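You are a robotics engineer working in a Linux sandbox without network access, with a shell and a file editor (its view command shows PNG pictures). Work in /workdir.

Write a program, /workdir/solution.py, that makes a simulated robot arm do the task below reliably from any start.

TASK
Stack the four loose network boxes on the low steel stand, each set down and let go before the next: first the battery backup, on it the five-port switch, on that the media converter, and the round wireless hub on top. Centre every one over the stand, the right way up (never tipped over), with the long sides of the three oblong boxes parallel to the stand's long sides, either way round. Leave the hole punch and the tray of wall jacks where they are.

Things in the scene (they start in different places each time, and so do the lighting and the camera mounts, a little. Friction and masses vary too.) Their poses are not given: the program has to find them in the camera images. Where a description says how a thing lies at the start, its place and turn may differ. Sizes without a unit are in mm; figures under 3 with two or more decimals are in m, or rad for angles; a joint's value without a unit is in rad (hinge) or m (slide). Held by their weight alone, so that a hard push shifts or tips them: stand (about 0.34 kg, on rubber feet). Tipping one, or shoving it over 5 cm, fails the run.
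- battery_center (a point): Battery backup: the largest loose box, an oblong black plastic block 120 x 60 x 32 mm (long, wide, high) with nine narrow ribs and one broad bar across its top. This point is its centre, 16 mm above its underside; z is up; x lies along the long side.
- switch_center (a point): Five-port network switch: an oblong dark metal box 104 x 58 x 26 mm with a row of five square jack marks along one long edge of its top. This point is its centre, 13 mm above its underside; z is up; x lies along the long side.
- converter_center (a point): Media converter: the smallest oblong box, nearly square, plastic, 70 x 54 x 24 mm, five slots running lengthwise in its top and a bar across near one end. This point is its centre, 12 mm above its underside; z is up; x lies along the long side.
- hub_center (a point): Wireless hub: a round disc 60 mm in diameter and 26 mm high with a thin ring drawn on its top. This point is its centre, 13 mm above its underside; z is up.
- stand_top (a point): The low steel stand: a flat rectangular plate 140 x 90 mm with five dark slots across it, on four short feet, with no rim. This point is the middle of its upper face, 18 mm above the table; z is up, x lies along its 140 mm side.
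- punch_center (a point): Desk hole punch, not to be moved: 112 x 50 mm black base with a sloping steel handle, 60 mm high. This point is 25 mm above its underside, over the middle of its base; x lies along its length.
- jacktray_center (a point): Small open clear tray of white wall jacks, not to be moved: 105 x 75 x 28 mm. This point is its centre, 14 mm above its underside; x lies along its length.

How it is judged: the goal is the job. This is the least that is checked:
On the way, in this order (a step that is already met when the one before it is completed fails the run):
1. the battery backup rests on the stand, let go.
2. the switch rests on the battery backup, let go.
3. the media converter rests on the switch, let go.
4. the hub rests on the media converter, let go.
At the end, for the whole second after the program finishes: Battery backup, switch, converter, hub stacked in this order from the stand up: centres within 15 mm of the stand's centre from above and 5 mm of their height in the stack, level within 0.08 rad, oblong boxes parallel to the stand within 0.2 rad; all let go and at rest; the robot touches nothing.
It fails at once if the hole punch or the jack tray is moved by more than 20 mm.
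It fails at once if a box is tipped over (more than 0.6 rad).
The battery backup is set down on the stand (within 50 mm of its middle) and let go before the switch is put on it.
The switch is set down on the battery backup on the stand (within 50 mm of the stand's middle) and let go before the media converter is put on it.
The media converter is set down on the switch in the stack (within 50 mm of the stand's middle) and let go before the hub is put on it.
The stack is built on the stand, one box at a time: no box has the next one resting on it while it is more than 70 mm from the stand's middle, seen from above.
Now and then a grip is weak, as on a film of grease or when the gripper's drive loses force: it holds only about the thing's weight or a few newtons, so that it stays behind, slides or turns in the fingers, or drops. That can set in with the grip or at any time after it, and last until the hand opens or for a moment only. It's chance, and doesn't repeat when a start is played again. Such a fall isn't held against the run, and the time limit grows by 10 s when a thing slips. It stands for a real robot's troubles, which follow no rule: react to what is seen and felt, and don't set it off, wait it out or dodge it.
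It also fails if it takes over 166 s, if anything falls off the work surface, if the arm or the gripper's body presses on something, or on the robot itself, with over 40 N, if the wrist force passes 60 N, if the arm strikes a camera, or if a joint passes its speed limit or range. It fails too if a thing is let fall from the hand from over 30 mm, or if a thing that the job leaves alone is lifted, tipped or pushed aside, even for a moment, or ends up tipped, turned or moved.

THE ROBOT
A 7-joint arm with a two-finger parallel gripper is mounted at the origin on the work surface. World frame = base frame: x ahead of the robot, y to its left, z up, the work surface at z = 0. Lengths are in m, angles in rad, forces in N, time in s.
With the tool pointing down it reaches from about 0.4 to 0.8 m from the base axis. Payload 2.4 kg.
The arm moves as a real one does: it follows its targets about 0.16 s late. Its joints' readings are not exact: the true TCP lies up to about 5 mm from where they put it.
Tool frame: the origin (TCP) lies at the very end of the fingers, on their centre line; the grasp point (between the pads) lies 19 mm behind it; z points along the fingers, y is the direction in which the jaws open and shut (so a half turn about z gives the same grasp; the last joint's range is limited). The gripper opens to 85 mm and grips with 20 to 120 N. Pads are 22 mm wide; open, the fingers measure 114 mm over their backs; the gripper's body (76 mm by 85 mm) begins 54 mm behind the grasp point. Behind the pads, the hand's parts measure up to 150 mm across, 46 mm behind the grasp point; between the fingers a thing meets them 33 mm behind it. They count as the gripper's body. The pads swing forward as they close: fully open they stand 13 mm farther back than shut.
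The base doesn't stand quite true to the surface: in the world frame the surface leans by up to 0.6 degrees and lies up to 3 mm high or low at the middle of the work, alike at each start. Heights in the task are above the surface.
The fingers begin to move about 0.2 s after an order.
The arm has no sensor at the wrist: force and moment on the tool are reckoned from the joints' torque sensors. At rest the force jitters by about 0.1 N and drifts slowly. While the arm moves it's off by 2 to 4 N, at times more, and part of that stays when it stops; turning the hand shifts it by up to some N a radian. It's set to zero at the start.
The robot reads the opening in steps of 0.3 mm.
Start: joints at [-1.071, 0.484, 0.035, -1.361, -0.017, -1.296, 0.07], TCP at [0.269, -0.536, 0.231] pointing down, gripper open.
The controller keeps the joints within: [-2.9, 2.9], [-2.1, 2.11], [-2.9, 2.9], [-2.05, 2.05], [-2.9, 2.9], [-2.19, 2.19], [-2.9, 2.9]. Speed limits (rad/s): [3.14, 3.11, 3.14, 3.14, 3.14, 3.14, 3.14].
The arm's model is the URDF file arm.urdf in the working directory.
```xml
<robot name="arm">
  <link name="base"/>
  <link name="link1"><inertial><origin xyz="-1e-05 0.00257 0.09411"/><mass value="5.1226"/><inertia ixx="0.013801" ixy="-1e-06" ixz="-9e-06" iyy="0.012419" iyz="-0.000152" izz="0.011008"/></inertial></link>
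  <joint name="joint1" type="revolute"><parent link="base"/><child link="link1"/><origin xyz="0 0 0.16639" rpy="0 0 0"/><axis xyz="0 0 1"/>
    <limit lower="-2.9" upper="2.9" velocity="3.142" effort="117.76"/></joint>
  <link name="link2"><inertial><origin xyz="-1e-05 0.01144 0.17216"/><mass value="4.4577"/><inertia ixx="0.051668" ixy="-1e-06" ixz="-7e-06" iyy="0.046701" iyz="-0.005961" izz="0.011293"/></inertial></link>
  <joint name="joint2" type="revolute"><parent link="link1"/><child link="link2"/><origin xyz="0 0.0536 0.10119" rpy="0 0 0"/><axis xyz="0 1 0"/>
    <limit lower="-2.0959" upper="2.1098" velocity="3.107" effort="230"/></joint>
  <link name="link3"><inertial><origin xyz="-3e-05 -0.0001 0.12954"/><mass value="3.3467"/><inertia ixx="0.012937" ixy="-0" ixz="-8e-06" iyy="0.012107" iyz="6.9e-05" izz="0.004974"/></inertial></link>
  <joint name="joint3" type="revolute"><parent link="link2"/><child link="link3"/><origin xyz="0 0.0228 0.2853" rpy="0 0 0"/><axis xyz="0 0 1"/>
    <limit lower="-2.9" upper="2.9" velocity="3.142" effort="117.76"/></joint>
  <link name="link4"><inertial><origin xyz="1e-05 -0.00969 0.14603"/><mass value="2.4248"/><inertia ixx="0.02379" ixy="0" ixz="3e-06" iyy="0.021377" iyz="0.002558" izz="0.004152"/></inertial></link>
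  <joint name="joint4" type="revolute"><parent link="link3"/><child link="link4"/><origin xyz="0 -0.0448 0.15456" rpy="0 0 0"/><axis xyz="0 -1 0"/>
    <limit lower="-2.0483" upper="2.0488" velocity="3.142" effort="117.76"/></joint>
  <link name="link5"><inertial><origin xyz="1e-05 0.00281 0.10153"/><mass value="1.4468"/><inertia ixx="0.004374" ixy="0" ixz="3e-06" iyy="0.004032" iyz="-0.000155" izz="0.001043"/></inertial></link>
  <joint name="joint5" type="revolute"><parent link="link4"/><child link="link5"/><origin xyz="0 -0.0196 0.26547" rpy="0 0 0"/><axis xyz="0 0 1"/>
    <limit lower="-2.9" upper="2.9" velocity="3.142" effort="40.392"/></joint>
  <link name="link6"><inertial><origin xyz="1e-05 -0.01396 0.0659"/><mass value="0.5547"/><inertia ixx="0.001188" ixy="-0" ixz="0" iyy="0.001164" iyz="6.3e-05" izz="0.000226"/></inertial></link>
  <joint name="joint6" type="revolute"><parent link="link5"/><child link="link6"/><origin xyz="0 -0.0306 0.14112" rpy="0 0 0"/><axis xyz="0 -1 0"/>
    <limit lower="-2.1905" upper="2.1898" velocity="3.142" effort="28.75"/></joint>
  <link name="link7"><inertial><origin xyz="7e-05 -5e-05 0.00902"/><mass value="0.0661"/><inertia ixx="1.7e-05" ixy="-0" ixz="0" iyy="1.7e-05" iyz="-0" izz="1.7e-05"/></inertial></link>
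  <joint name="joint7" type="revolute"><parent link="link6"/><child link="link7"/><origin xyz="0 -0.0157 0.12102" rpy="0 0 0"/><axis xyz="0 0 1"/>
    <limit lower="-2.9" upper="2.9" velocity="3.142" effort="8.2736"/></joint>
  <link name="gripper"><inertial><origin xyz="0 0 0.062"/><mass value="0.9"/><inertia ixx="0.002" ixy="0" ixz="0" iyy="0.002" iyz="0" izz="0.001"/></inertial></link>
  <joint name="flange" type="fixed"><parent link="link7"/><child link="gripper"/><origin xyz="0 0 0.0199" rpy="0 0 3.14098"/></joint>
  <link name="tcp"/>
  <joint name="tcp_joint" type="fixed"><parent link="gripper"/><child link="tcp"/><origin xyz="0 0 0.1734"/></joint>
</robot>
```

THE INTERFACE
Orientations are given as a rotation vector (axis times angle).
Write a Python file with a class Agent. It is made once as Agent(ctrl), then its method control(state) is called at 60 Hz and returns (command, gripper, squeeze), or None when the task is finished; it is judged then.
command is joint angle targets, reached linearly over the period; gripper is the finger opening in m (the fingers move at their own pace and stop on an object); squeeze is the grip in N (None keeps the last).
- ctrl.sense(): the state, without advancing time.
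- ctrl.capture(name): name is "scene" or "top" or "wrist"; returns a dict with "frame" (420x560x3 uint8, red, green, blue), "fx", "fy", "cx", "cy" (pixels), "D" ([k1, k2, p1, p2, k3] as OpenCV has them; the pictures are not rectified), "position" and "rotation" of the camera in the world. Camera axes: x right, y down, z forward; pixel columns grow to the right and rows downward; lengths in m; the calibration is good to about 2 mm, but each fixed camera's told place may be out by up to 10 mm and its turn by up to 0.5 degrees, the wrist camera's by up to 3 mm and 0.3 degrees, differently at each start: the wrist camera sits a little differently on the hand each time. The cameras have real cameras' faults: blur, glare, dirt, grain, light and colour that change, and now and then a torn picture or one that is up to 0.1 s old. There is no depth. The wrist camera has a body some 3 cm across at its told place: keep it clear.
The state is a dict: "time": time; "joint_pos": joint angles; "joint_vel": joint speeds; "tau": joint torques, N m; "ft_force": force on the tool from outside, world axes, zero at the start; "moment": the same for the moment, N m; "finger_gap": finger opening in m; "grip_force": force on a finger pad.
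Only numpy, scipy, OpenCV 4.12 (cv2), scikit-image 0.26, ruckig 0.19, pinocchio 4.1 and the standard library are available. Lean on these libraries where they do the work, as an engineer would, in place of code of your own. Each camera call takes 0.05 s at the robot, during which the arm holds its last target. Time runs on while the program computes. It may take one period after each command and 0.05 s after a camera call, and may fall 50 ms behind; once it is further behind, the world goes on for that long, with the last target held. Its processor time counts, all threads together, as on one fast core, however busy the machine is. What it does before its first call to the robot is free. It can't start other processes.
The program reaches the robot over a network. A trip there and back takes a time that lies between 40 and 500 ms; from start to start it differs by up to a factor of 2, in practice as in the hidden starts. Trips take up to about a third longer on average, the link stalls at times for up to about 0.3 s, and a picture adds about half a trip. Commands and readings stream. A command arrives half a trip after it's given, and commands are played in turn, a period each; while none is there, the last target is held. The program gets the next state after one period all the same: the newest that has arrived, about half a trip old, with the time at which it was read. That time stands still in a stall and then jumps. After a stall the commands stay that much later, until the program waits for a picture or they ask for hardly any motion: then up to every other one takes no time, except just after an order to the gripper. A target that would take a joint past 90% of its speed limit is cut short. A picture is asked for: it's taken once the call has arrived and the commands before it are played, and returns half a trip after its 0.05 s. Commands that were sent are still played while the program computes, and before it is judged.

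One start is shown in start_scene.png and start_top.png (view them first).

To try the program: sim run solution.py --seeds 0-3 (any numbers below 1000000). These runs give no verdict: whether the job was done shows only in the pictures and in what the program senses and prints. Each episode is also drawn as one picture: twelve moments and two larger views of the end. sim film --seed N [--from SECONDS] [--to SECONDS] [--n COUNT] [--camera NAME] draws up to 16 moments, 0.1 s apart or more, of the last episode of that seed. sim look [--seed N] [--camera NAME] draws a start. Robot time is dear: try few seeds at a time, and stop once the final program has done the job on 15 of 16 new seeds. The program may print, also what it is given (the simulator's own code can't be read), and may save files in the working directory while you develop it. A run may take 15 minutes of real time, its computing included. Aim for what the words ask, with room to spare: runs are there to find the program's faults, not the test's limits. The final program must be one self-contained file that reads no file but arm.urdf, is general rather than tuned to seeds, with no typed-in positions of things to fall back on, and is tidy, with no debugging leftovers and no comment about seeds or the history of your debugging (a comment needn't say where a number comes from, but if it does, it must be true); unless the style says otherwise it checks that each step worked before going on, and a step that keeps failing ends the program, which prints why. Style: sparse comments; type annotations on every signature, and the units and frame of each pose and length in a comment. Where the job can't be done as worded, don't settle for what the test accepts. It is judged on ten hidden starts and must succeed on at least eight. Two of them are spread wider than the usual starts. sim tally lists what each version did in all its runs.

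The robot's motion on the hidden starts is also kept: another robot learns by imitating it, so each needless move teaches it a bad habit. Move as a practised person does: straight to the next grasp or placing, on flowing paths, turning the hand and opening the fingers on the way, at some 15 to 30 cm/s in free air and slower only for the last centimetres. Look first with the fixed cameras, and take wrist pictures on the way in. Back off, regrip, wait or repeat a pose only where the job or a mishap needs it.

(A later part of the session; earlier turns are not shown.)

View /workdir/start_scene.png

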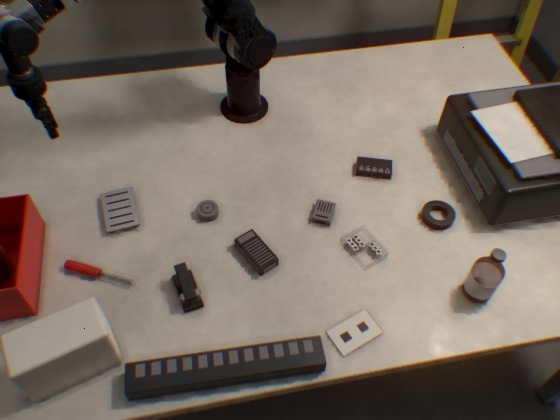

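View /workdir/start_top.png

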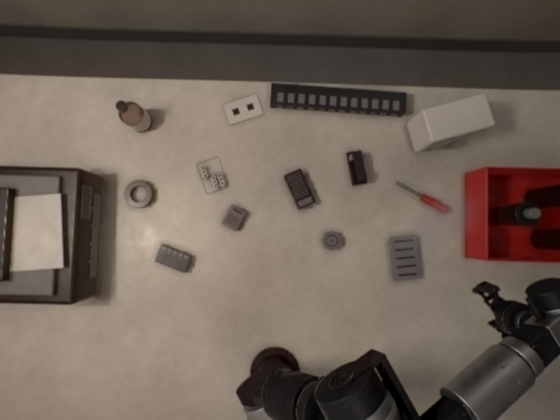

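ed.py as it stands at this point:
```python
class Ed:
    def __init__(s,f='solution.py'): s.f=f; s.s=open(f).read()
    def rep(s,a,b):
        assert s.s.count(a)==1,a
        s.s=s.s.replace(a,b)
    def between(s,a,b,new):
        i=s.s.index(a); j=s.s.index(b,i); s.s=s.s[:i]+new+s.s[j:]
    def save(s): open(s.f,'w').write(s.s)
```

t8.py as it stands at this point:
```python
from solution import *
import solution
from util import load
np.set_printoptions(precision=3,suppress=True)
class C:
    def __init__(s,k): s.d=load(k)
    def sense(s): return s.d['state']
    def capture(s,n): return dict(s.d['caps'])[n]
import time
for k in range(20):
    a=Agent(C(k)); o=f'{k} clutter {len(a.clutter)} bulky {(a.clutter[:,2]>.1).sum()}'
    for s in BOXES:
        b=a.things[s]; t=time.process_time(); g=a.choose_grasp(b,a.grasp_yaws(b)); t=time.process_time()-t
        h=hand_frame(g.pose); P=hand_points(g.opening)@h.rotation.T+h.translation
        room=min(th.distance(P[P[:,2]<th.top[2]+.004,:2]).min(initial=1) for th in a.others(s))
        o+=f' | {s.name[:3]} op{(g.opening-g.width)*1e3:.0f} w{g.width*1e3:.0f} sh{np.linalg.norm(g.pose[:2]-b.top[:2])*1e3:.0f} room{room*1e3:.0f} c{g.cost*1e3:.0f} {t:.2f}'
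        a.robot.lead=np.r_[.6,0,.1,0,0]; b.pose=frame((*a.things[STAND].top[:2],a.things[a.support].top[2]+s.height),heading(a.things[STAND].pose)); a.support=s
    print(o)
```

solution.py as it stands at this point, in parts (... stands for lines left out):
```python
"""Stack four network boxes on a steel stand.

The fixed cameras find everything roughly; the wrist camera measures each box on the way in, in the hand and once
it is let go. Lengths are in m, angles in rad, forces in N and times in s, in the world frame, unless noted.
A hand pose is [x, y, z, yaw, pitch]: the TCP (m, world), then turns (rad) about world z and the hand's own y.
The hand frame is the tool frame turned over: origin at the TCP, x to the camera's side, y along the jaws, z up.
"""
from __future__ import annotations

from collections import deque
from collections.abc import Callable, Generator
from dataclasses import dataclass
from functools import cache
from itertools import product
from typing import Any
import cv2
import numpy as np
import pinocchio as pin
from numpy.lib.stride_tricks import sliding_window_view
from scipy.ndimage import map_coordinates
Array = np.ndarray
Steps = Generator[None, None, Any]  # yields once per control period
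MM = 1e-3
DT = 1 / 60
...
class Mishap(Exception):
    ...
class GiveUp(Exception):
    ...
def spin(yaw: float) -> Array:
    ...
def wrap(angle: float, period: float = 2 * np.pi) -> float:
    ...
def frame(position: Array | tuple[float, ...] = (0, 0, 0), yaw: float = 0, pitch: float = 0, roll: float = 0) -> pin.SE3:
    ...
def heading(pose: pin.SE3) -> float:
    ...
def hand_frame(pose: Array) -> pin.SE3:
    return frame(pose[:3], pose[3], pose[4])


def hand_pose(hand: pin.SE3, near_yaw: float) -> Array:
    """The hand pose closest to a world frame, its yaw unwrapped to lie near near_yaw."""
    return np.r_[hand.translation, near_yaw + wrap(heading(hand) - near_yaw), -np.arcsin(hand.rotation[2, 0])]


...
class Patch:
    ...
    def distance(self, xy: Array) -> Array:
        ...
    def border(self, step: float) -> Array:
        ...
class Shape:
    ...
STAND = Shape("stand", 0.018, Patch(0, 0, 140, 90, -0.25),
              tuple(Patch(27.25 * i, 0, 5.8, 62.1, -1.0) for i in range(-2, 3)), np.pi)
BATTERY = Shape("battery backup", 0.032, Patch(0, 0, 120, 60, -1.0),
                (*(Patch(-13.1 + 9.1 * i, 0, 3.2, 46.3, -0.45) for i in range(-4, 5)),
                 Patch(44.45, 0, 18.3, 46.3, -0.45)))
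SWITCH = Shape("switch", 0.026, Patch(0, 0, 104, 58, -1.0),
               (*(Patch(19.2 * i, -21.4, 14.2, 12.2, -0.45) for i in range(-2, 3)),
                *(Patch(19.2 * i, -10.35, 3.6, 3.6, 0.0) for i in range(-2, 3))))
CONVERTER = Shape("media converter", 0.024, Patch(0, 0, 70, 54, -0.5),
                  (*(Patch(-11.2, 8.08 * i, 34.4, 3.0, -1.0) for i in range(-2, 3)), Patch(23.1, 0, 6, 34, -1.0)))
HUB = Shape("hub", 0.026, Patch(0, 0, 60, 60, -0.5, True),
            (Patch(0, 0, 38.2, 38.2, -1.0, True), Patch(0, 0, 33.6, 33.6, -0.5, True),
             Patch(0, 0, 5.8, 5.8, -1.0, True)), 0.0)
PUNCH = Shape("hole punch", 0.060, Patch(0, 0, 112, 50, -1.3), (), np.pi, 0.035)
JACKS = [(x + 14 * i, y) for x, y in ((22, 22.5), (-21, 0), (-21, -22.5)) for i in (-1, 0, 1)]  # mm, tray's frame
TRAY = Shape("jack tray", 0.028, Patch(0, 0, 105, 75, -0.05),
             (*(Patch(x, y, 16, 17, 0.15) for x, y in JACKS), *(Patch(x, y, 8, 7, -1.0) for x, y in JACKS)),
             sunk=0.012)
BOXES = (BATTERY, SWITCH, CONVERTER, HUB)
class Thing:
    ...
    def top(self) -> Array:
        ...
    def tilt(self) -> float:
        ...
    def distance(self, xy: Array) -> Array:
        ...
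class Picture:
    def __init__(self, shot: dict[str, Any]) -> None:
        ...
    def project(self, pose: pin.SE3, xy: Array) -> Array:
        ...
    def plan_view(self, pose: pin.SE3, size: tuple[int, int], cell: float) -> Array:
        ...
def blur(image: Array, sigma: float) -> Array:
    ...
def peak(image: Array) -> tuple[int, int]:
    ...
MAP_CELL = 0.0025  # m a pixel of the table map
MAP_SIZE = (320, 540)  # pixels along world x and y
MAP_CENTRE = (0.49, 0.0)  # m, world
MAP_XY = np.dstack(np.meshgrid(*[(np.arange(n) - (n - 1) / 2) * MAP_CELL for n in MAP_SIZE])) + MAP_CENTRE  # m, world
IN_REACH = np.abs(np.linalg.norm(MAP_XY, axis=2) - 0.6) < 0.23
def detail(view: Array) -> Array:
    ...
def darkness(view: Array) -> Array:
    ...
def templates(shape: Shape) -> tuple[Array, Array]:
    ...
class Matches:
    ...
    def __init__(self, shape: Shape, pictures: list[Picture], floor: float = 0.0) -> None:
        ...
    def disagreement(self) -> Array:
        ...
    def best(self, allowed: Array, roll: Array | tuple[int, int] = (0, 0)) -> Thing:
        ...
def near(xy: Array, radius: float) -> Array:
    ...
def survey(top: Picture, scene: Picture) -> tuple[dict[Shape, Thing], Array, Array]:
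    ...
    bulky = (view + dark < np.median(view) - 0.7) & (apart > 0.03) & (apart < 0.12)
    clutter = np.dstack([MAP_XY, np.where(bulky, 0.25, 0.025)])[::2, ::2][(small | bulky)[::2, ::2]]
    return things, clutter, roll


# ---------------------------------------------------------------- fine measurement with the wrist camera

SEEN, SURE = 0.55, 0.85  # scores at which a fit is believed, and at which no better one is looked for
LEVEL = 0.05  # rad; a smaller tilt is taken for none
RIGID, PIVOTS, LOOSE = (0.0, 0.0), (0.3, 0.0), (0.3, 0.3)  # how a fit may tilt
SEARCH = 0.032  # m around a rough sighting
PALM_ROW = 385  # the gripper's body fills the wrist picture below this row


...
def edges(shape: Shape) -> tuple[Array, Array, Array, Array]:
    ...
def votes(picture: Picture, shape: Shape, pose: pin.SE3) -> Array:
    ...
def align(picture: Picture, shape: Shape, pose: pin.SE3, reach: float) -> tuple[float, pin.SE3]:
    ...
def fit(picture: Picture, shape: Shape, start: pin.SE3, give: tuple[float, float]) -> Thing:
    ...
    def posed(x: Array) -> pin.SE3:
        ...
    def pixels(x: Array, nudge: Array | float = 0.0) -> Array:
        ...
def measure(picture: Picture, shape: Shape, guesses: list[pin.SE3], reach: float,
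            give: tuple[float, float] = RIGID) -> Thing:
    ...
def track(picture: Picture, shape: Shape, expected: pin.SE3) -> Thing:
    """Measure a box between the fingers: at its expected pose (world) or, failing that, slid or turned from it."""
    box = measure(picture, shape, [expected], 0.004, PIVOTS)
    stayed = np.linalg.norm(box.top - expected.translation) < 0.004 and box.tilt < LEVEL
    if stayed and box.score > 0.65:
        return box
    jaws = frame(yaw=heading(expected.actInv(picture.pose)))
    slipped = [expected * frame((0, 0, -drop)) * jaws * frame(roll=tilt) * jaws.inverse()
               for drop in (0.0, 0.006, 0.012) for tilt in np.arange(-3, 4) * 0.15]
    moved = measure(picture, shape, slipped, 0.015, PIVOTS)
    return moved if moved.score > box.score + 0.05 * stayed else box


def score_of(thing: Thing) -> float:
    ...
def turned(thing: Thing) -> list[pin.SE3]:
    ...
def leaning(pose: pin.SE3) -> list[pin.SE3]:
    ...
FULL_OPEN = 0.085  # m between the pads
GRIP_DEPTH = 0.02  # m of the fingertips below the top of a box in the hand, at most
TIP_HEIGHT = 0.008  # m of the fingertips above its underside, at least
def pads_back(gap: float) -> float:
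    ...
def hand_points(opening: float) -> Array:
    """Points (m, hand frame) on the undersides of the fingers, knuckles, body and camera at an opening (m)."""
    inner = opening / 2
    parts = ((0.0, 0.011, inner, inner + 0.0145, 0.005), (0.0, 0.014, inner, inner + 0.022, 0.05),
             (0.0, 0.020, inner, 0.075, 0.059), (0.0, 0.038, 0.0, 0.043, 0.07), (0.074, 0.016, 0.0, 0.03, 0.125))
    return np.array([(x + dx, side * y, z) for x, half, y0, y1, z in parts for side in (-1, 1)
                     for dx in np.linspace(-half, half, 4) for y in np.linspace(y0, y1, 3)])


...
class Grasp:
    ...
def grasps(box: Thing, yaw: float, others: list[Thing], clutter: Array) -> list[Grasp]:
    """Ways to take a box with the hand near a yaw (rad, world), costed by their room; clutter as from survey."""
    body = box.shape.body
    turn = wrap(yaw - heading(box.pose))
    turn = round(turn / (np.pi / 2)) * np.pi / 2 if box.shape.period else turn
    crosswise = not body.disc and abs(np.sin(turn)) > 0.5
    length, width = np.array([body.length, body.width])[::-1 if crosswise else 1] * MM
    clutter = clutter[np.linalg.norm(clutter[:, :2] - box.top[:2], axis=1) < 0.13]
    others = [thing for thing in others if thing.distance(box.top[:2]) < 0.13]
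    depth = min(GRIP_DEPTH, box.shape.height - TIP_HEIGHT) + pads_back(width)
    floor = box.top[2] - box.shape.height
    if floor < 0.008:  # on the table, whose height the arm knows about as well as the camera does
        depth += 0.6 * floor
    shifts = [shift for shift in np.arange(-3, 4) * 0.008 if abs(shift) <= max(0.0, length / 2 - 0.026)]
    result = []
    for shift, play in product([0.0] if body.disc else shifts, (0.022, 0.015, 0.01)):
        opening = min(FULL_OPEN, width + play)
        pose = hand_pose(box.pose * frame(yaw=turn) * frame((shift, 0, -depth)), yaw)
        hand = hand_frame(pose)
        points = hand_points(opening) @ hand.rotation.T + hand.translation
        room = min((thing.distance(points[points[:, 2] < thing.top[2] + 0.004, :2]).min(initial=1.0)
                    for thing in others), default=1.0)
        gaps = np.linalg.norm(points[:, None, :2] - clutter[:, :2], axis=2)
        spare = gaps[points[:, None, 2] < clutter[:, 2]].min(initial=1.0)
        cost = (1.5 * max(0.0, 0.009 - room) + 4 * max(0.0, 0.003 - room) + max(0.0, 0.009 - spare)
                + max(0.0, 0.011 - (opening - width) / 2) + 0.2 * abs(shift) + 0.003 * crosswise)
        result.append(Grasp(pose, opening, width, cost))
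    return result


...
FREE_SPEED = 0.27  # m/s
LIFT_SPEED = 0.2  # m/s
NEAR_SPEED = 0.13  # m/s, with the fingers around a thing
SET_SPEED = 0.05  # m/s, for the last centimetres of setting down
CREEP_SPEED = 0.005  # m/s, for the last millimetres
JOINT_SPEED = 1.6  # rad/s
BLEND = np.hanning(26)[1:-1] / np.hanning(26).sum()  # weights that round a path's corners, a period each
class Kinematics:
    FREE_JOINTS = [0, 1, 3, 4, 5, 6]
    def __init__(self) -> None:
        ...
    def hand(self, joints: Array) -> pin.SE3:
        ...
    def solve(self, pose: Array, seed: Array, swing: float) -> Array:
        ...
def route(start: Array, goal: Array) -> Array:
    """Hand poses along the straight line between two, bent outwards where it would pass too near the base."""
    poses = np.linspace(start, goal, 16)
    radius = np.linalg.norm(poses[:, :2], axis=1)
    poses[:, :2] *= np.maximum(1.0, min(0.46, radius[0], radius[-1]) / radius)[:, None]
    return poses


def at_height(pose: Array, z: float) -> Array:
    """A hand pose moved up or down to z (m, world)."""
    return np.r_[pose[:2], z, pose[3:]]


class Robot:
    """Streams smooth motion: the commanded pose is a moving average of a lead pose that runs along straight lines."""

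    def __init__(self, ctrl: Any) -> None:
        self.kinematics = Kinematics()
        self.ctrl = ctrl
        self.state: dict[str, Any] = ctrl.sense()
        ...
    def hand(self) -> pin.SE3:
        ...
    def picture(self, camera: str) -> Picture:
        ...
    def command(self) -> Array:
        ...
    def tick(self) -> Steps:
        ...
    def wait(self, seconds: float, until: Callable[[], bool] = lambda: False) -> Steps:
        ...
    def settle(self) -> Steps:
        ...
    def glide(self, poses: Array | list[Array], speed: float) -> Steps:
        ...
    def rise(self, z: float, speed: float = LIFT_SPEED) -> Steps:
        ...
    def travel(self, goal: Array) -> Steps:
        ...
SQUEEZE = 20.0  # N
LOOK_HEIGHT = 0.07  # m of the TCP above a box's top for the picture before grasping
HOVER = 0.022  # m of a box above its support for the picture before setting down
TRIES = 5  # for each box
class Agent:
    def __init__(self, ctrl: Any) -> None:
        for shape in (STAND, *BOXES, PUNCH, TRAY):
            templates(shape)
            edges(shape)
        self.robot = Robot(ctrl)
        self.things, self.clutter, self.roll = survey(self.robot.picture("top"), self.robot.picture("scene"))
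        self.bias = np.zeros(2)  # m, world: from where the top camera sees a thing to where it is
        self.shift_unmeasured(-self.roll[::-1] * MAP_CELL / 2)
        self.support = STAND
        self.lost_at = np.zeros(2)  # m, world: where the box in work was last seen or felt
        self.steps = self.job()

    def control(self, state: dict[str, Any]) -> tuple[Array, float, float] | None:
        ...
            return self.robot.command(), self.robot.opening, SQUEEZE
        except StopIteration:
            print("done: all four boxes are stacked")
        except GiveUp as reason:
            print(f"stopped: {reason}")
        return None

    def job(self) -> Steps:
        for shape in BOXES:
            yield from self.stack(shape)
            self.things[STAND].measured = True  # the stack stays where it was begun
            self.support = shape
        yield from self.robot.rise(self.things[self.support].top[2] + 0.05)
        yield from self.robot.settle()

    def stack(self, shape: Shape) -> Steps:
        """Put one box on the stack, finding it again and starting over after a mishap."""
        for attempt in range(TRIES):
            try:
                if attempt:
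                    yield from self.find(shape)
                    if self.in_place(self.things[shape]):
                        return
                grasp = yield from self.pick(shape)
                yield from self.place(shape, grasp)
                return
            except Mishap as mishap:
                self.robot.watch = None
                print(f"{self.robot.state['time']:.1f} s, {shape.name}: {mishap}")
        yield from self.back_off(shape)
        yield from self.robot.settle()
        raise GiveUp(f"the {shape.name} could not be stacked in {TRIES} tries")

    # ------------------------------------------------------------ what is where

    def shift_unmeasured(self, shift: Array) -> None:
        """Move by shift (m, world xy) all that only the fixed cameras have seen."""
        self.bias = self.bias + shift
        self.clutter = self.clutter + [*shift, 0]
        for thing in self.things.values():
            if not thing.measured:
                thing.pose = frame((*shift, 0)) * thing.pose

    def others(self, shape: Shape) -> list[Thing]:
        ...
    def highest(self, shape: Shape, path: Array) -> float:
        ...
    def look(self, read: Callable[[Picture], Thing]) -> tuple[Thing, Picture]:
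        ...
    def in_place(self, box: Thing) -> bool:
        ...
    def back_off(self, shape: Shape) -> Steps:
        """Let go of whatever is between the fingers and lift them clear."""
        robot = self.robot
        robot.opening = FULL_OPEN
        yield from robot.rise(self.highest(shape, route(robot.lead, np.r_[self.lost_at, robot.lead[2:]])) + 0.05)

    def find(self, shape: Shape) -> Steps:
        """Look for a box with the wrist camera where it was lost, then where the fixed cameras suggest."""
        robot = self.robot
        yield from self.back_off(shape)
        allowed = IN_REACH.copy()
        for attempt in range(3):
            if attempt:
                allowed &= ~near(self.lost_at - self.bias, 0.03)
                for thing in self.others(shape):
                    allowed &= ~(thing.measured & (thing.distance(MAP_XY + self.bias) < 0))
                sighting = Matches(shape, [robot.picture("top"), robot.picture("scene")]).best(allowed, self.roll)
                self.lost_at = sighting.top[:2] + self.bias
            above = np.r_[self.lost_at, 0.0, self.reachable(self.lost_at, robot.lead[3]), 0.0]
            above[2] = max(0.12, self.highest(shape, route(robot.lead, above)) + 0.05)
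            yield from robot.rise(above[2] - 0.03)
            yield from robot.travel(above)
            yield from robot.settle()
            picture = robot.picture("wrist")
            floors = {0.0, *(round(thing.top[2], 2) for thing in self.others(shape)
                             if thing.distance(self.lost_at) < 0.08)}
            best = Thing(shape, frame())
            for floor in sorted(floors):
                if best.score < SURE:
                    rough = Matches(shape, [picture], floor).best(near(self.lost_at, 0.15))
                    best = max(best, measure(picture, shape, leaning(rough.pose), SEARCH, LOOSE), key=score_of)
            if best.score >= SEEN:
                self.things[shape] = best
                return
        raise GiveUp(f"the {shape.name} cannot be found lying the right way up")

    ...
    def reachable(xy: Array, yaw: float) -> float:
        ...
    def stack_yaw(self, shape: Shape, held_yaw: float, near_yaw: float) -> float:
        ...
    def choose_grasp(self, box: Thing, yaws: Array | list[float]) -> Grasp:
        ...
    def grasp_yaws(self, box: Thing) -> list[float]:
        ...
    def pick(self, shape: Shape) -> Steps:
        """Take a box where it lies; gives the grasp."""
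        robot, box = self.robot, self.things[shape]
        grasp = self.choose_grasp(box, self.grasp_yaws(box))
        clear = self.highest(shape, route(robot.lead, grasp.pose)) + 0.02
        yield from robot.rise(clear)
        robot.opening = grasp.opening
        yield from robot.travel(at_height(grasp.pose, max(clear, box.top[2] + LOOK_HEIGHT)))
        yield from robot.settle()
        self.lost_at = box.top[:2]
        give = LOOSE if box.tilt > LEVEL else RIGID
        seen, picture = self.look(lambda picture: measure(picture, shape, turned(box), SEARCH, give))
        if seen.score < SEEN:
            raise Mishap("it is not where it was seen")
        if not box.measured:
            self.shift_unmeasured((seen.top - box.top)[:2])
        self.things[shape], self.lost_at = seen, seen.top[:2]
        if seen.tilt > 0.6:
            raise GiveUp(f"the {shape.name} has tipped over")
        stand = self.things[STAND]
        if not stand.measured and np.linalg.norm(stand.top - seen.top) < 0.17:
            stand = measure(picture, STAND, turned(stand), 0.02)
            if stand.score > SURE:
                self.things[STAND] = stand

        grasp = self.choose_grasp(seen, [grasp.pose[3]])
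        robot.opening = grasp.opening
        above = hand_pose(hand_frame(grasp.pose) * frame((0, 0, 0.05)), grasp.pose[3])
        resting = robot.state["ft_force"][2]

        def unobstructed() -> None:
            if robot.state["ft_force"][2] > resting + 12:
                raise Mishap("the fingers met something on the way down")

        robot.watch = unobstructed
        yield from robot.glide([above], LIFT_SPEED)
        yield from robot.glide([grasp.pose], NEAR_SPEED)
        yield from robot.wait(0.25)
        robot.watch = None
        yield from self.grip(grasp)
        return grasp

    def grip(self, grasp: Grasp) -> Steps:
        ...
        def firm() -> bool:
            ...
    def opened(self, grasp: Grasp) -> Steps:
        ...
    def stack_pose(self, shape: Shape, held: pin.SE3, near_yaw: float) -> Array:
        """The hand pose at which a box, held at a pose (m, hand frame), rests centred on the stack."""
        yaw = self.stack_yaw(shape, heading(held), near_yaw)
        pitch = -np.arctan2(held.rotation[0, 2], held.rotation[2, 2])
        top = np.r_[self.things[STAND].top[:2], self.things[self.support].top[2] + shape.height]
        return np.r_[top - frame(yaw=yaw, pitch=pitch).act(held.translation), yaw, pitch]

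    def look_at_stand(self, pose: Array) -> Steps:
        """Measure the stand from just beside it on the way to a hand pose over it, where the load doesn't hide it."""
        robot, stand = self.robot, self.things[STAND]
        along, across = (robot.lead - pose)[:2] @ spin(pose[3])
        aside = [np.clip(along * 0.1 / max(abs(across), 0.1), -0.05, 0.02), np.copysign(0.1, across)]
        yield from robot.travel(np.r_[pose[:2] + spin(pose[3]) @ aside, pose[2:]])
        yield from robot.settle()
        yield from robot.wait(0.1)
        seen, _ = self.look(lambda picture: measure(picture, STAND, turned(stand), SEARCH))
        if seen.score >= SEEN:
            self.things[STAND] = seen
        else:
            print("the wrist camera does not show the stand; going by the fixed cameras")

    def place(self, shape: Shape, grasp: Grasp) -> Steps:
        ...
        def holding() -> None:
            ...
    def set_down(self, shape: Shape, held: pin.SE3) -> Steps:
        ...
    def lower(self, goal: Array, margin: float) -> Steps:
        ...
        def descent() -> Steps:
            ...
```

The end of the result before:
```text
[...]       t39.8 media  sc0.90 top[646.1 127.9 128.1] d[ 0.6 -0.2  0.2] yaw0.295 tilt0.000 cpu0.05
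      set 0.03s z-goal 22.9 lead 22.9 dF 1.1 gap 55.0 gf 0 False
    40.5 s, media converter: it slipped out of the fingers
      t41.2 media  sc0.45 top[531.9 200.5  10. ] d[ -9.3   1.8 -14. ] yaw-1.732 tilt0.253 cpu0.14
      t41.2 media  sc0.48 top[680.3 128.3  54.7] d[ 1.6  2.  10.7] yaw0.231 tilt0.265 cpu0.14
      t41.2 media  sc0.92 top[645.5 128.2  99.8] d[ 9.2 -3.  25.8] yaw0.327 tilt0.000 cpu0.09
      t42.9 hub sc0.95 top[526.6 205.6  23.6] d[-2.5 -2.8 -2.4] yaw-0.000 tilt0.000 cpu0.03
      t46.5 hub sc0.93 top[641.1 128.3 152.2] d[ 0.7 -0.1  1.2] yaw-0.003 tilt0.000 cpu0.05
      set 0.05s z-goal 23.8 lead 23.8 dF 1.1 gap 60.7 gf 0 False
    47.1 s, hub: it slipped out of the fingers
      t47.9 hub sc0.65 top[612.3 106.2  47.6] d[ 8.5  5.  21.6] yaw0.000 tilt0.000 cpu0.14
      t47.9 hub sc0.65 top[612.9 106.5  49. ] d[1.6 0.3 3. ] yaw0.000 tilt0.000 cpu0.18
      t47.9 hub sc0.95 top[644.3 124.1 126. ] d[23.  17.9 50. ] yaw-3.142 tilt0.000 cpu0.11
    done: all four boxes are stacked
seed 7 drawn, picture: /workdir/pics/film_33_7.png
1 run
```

```bash
cd /workdir; python - <<'E'
from ed import Ed
e=Ed()
e.rep("A hand pose is [x, y, z, yaw, pitch]: the TCP (m, world), then turns (rad) about world z and the hand's own y.",
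      "A hand pose is [x, y, z, yaw, pitch, roll]: the TCP (m, world), then the hand frame's turns (rad) about z, y, x.")
e.rep("return frame(pose[:3], pose[3], pose[4])","return frame(pose[:3], *pose[3:])")
e.between('    """The hand pose closest','\n\n# ------','''    """The hand pose of a world frame, its yaw unwrapped to lie near near_yaw (rad)."""
    roll, pitch, yaw = pin.rpy.matrixToRpy(hand.rotation)
    return np.r_[hand.translation, near_yaw + wrap(yaw - near_yaw), pitch, roll]
''')
e.rep("robot.lead[3]), 0.0]","robot.lead[3]), 0.0, 0.0]")
e.rep("held.translation), yaw, pitch]","held.translation), yaw, pitch, 0.0]")
e.rep("(0.0, 0.011, inner, inner + 0.0145, 0.005), (0.0","(0.0, 0.011, inner, inner + 0.0145, pads_back(opening) - 0.003),\n             (0.0")
e.rep("inner + 0.022, 0.05),\n             (0.0, 0.020, inner, 0.075, 0.059), (0.0, 0.038","inner + 0.022, 0.05), (0.0, 0.020, inner, 0.075, 0.059),\n             (0.0, 0.038")
e.rep("""    for shift, play in product([0.0] if body.disc else shifts, (0.022, 0.015, 0.01)):""",
"""    rises = (0.0, 0.004, 0.008) if box.tilt > LEVEL else (0.0,)
    for shift, play, rise in product([0.0] if body.disc else shifts, (0.022, 0.015, 0.01), rises):""")
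e.rep("frame((shift, 0, -depth)), yaw)","frame((shift, 0, rise - depth)), yaw)")
e.rep("""        cost = (1.5 * max(0.0, 0.009 - room) + 4 * max(0.0, 0.003 - room) + max(0.0, 0.009 - spare)
                + max(0.0, 0.011 - (opening - width) / 2) + 0.2 * abs(shift) + 0.003 * crosswise)""",
"""        cost = (1.5 * max(0.0, 0.009 - room) + 4 * max(0.0, 0.003 - room) + 4 * max(0.0, 0.003 - points[:, 2].min())
                + max(0.0, 0.009 - spare) + max(0.0, 0.011 - (opening - width) / 2)
                + 0.2 * abs(shift) + 0.5 * rise + 0.003 * crosswise)""")
e.rep("    if floor < 0.008:  #","    if floor < 0.008 and box.tilt < LEVEL:  #")
e.rep("            if best.score >= SEEN:\n","            if best.score >= (SEEN if attempt else FAIR):\n")
e.rep("SEEN, SURE = 0.55, 0.85  # scores at which a fit is believed, and at which no better one is looked for",
      "SEEN, FAIR, SURE = 0.55, 0.68, 0.85  # scores: believed if expected there, believed anywhere, not to be bettered")
e.rep("box.score > 0.65:","box.score > FAIR:")
e.rep("""        if seen.score < SEEN:
            raise Mishap("it is not where it was seen")
""","""        if seen.score < SEEN:
            if not box.measured:
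                raise Mishap("it is not where it was seen")
            seen = box  # it has just been measured from higher up
""")
e.rep("""        yield from robot.travel(at_height(grasp.pose, max(clear, box.top[2] + LOOK_HEIGHT)))
""","""        yield from robot.travel(withdrawn(grasp.pose, max(clear, box.top[2] + LOOK_HEIGHT) - grasp.pose[2]))
""")
e.rep("        above = hand_pose(hand_frame(grasp.pose) * frame((0, 0, 0.05)), grasp.pose[3])\n","")
e.rep("robot.glide([above], LIFT_SPEED)","robot.glide([withdrawn(grasp.pose, 0.05)], LIFT_SPEED)")
e.rep("class Robot:",'''def withdrawn(pose: Array, distance: float) -> Array:
    """A hand pose moved back along the fingers by distance (m)."""
    return np.r_[hand_frame(pose).act(np.array([0, 0, distance])), pose[3:]]


class Robot:''')
e.rep("        robot.opening = FULL_OPEN\n        yield from robot.rise","        robot.opening = self.open_to\n        yield from robot.rise")
e.rep("        robot.opening = grasp.opening\n        resting","        robot.opening = self.open_to = grasp.opening\n        resting")
e.rep("        self.steps = self.job()","        self.open_to = FULL_OPEN  # m: the opening that frees it\n        self.steps = self.job()")
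e.save()
E
sed -i 's/a.robot.lead=np.r_\[.6,0,.1,0,0\]/a.robot.lead=np.r_[.6,0,.1,0,0,0]/' t8.py; python t8.py | head -5; python mkdev.py;  (cat dev.py inj.txt; echo MODE=0) > inj0.py; sim run inj0.py --seeds 9
```

```text
0 clutter 0 bulky 0 | bat op22 w60 sh0 room54 c0 0.02 | swi op22 w58 sh0 room115 c0 0.01 | med op22 w54 sh0 room86 c0 0.01 | hub op22 w60 sh0 room9 c0 0.01
1 clutter 72 bulky 0 | bat op10 w60 sh24 room9 c11 0.01 | swi op22 w58 sh0 room122 c0 0.01 | med op22 w54 sh0 room83 c0 0.01 | hub op22 w60 sh0 room145 c0 0.01
2 clutter 16 bulky 0 | bat op22 w60 sh0 room91 c0 0.01 | swi op22 w58 sh0 room136 c0 0.01 | med op15 w54 sh8 room8 c7 0.00 | hub op22 w60 sh0 room54 c0 0.02
3 clutter 13 bulky 0 | bat op22 w60 sh0 room71 c8 0.02 | swi op22 w58 sh0 room70 c0 0.01 | med op22 w54 sh0 room57 c0 0.01 | hub op22 w60 sh0 room73 c0 0.01
4 clutter 0 bulky 0 | bat op22 w60 sh0 room29 c0 0.01 | swi op22 w58 sh0 room51 c0 0.01 | med op22 w54 sh8 room11 c2 0.00 | hub op22 w60 sh0 room72 c0 0.02
seed 9: ran (58.72 s, 2.01 s of it while the program computed)
  peaks (forces smoothed over 0.04 s; joint_speed as a share of its limit): {'wrist_N': 14.77, 'joint_speed': 0.49}
  printed:
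    log 20496_28128 t0 1.2833
      t5.8 batter sc0.83 top[328.4 407.9  27.9] d[-5.9 -8.1 -4.1] yaw2.253 tilt0.000 cpu0.17
      t10.5 stand sc0.91 top[ 592.7 -277.7   19.3] d[-0.2 -4.6  1.3] yaw0.157 tilt0.000 cpu0.04
      t11.6 batter sc0.94 top[ 591.7 -278.4   76.9] d[ 0.7 -2.2  0.8] yaw-2.987 tilt0.000 cpu0.06
      set 1.47s z-goal 0.3 lead 0.3 dF 4.1 gap 59.6 gf 24 True
      t14.6 batter sc0.69 top[ 583.3 -219.2   48.5] d[-1.3  7.4 -3. ] yaw-3.091 tilt0.000 cpu0.06
      t14.6 batter sc0.68 top[ 583.  -217.3   48.3] d[-1.6  9.2 -3.2] yaw-3.096 tilt0.000 cpu0.26
    14.8 s, battery backup: it does not sit squarely on the stack
      t15.8 batter sc0.92 top[ 582.3 -207.3   44.9] d[  3.5 -11.   12.9] yaw-2.982 tilt0.459 cpu0.12
      t17.0 batter sc0.91 top[ 582.1 -208.5   43.6] d[-0.2 -1.2 -1.3] yaw-2.983 tilt0.465 cpu0.05
      t19.9 batter sc0.92 top[ 592.7 -280.9   77.8] d[ 0.6 -1.9  0.1] yaw-3.001 tilt0.000 cpu0.06
      set 1.60s z-goal 1.1 lead 1.1 dF 1.7 gap 59.6 gf 23 True
      t21.9 batter sc0.93 top[ 592.9 -278.1   52.1] d[ 0.  -0.4 -0.2] yaw-2.974 tilt0.000 cpu0.06
      t23.5 switch sc0.95 top[533.2 -78.8  24.5] d[ 0.3 -5.7 -1.5] yaw2.484 tilt0.000 cpu0.04
      t26.8 switch sc0.81 top[ 591.4 -276.4  104.3] d[ 0.1 -2.5  0.8] yaw-3.008 tilt0.000 cpu0.04
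      set 0.05s z-goal 23.4 lead 23.4 dF 0.9 gap 58.0 gf 2 False
    27.4 s, switch: it slipped out of the fingers
      t28.2 switch sc0.95 top[ 594.5 -281.1   76.6] d[30.8 30.2 50.6] yaw-2.986 tilt0.000 cpu0.09
      t30.4 media  sc0.19 top[608.  169.1  17.4] d[33.6 32.9 -6.6] yaw2.977 tilt0.000 cpu0.11
      t30.6 media  sc0.22 top[607.  165.3  24. ] d[32.6 29.2  0. ] yaw3.056 tilt0.000 cpu0.09
    30.2 s, media converter: it is not where it was seen
      t31.3 media  sc0.51 top[610.7 178.3 -18.7] d[ -0.6  -0.5 -42.7] yaw-2.423 tilt0.448 cpu0.13
      t31.3 media  sc0.48 top[608.9 180.8  64.4] d[-7.3  2.1 10.4] yaw2.156 tilt0.275 cpu0.13
      t31.3 media  sc0.66 top[580.3  55.7  87.4] d[  4.1 -10.6   3.4] yaw1.445 tilt0.365 cpu0.12
      t34.6 media  sc0.88 top[ 451.5 -353.7   22.4] d[ 0.2  0.1 -1.6] yaw-2.673 tilt0.000 cpu0.10
      t36.0 media  sc0.91 top[ 449.3 -354.8   24.3] d[-2.2 -1.1  1.9] yaw-2.668 tilt0.000 cpu0.05
      t39.3 media  sc0.88 top[ 588.3 -283.   126.2] d[-0.2 -2.5  0.1] yaw-2.976 tilt0.000 cpu0.06
      set 1.29s z-goal 1.1 lead 1.1 dF 3.7 gap 53.4 gf 24 True
      t40.9 media  sc0.94 top[ 593.2 -277.9  102. ] d[ 0.3 -0.   0.4] yaw-2.980 tilt0.000 cpu0.04
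      t43.5 hub sc0.95 top[398.  174.   23.1] d[ 2.3  0.3 -2.9] yaw-0.000 tilt0.000 cpu0.03
      t48.2 hub sc0.90 top[ 590.5 -275.9  154. ] d[ 0.3 -2.4  1.4] yaw-0.003 tilt0.000 cpu0.05
      set 1.18s z-goal 0.3 lead 0.3 dF 3.6 gap 59.3 gf 22 True
      t50.5 hub sc0.88 top[ 608.1 -275.2  128.5] d[ 0.2 -0.   0.3] yaw-0.000 tilt0.000 cpu0.05
    50.5 s, hub: it does not sit squarely on the stack
      t51.3 hub sc0.65 top[ 572.7 -288.5   45.3] d[ 8.9  2.8 19.3] yaw0.008 tilt0.055 cpu0.14
      t51.3 hub sc0.65 top[ 573.2 -288.3   46.2] d[-0.6  0.4  0.2] yaw-3.141 tilt0.000 cpu0.15
      t51.3 hub sc0.35 top[ 638.6 -267.2   96.5] d[-12.7   6.5  20.5] yaw-3.134 tilt0.421 cpu0.15
      t51.3 hub sc0.07 top[ 572.2 -326.1  165.7] d[48.4 47.7 59.7] yaw0.000 tilt0.000 cpu0.08
      t51.3 hub sc0.88 top[ 607.9 -275.1  127.4] d[1.7 1.1 1.4] yaw3.142 tilt0.000 cpu0.12
      t52.4 hub sc0.93 top[ 607.9 -275.1  126.7] d[-0.   0.  -0.7] yaw3.142 tilt0.000 cpu0.03
      t54.8 hub sc0.88 top[ 595.7 -280.2  153.2] d[ 0.2 -2.4  0.8] yaw3.141 tilt0.000 cpu0.05
      set 1.51s z-goal 0.2 lead 0.2 dF 5.4 gap 59.3 gf 22 True
      t56.5 hub sc0.85 top[ 593.1 -277.8  128.4] d[0.2 0.  0.3] yaw3.142 tilt0.000 cpu0.05
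    done: all four boxes are stacked
seed 9 drawn, picture: /workdir/pics/film_34_9.png
1 run
```

```bash
cd /workdir; python - <<'E'
from ed import Ed
e=Ed()
e.rep("+ max(0.0, 0.009 - spare) + max(0.0, 0.011 - (opening - width) / 2)\n","+ max(0.0, 0.009 - spare) + max(0.0, 0.011 - side) + 3 * max(0.0, 0.0075 - side)\n")
e.rep("        opening = min(FULL_OPEN, width + play)\n","        opening = min(FULL_OPEN, width + play)\n        side = (opening - width) / 2\n")
e.between("        along, across = (robot.lead","        yield from robot.settle()\n        yield from robot.wait(0.1)",'''        along, across = (robot.lead - pose)[:2] @ spin(pose[3])
        on_line = np.clip(along * 0.1 / max(abs(across), 0.1), -0.05, 0.02)
        spots = [pose[:2] + spin(pose[3]) @ [ahead, np.copysign(0.1, side * across)]
                 for side in (1, -1) for ahead in (on_line, 0.02, -0.05)]
        spot = min(spots, key=lambda xy: round(float(np.linalg.norm(xy - within_reach(xy))), 2))
        yield from robot.travel(np.r_[within_reach(spot), pose[2:]])
''')
e.rep("def at_height(",'''def within_reach(xy: Array) -> Array:
    """The nearest point (m, world) over which the hand can hover in comfort."""
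    radius = np.linalg.norm(xy)
    return xy * np.clip(radius, 0.39, 0.8) / radius


def at_height(''')
e.rep("above = np.r_[self.lost_at, 0.0,","above = np.r_[within_reach(self.lost_at), 0.0,")
e.rep("""        self.things, self.clutter, self.roll = survey(self.robot.picture("top"), self.robot.picture("scene"))
""","""        self.things: dict[Shape, Thing] = {}
        self.clutter = np.zeros((0, 3))  # m, world, as from survey
        self.roll = np.zeros(2, int)  # map cells between the two fixed cameras
""")
e.rep("        self.shift_unmeasured(-self.roll[::-1] * MAP_CELL / 2)\n        self.support","        self.support")
e.rep("    def job(self) -> Steps:\n","    def job(self) -> Steps:\n        self.look_around()\n")
e.rep("    def shift_unmeasured",'''    def look_around(self) -> None:
        """Find everything with the fixed cameras, taking new pictures while the stand or a box is in doubt."""
        for _ in range(3):
            self.things, self.clutter, self.roll = survey(self.robot.picture("top"), self.robot.picture("scene"))
            if self.things[STAND].score > 0.5 and min(self.things[shape].score for shape in BOXES) > 0.35:
                break
        if self.things[STAND].score < 0.4:
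            raise GiveUp("the fixed cameras do not show the stand")
        self.shift_unmeasured(-self.roll[::-1] * MAP_CELL / 2)  # halfway between the two cameras

    def shift_unmeasured''')
e.rep("""                    if self.in_place(self.things[shape]):
                        return
""","""                    box = self.things[shape]
                    if self.in_place(box):
                        top = np.r_[box.top[:2], self.things[self.support].top[2] + shape.height]
                        box.pose = frame(top, heading(box.pose))
                        return
""")
e.rep("for floor in sorted(floors):","for floor in sorted(floors, reverse=True):")
e.save()
E
cat > t12.py <<'E'
from solution import *
K=Kinematics(); q0=np.array([-1.071,0.484,0.035,-1.361,-0.017,-1.296,0.07]); p0=hand_pose(K.hand(q0),0)
for r in (.37,.38,.39,.4,.42,.45,.75,.78,.8,.81,.82,.83):
    o=f'{r}'
    for z in (0,.07,.13,.18):
        worst=0
        try:
            for az in (-1.1,0,1.1):
                for dy in (-2.4,0,2.4):
                    q=q0; g=np.r_[r*np.cos(az),r*np.sin(az),z,az+dy,0,0]
                    for p in route(p0,g): q=K.solve(p,q,.035)
                    worst=np.maximum(worst,abs(q))
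            o+=f' | z{z} q4 {worst[3]:.2f} q7 {worst[6]:.2f}'
        except GiveUp as e: o+=f' | z{z} FAIL az{az} dy{dy}'
    print(o)
E
python t12.py
```

```text
0.37 | z0 FAIL az-1.1 dy2.4 | z0.07 FAIL az-1.1 dy2.4 | z0.13 q4 1.96 q7 2.71 | z0.18 q4 1.91 q7 2.57
0.38 | z0 FAIL az-1.1 dy2.4 | z0.07 q4 1.99 q7 2.81 | z0.13 q4 1.95 q7 2.63 | z0.18 q4 1.90 q7 2.52
0.39 | z0 FAIL az-1.1 dy2.4 | z0.07 q4 1.99 q7 2.72 | z0.13 q4 1.95 q7 2.57 | z0.18 q4 1.90 q7 2.48
0.4 | z0 q4 2.00 q7 2.84 | z0.07 q4 1.99 q7 2.64 | z0.13 q4 1.94 q7 2.52 | z0.18 q4 1.89 q7 2.45
0.42 | z0 q4 1.99 q7 2.66 | z0.07 q4 1.97 q7 2.53 | z0.13 q4 1.93 q7 2.46 | z0.18 q4 1.87 q7 2.41
0.45 | z0 q4 1.97 q7 2.47 | z0.07 q4 1.94 q7 2.41 | z0.13 q4 1.89 q7 2.41 | z0.18 q4 1.84 q7 2.43
0.75 | z0 q4 0.97 q7 2.46 | z0.07 q4 0.93 q7 2.46 | z0.13 q4 0.87 q7 2.46 | z0.18 q4 0.79 q7 2.46
0.78 | z0 q4 0.80 q7 2.46 | z0.07 q4 0.76 q7 2.46 | z0.13 q4 0.68 q7 2.46 | z0.18 q4 0.59 q7 2.45
0.8 | z0 q4 0.67 q7 2.46 | z0.07 q4 0.62 q7 2.45 | z0.13 q4 0.52 q7 2.45 | z0.18 q4 0.40 q7 2.45
0.81 | z0 q4 0.59 q7 2.45 | z0.07 q4 0.53 q7 2.45 | z0.13 q4 0.42 q7 2.45 | z0.18 q4 0.25 q7 2.45
0.82 | z0 q4 0.51 q7 2.45 | z0.07 q4 0.43 q7 2.45 | z0.13 q4 0.29 q7 2.45 | z0.18 FAIL az-1.1 dy-2.4
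0.83 | z0 q4 0.40 q7 2.45 | z0.07 q4 0.30 q7 2.45 | z0.13 FAIL az-1.1 dy-2.4 | z0.18 FAIL az-1.1 dy-2.4
```

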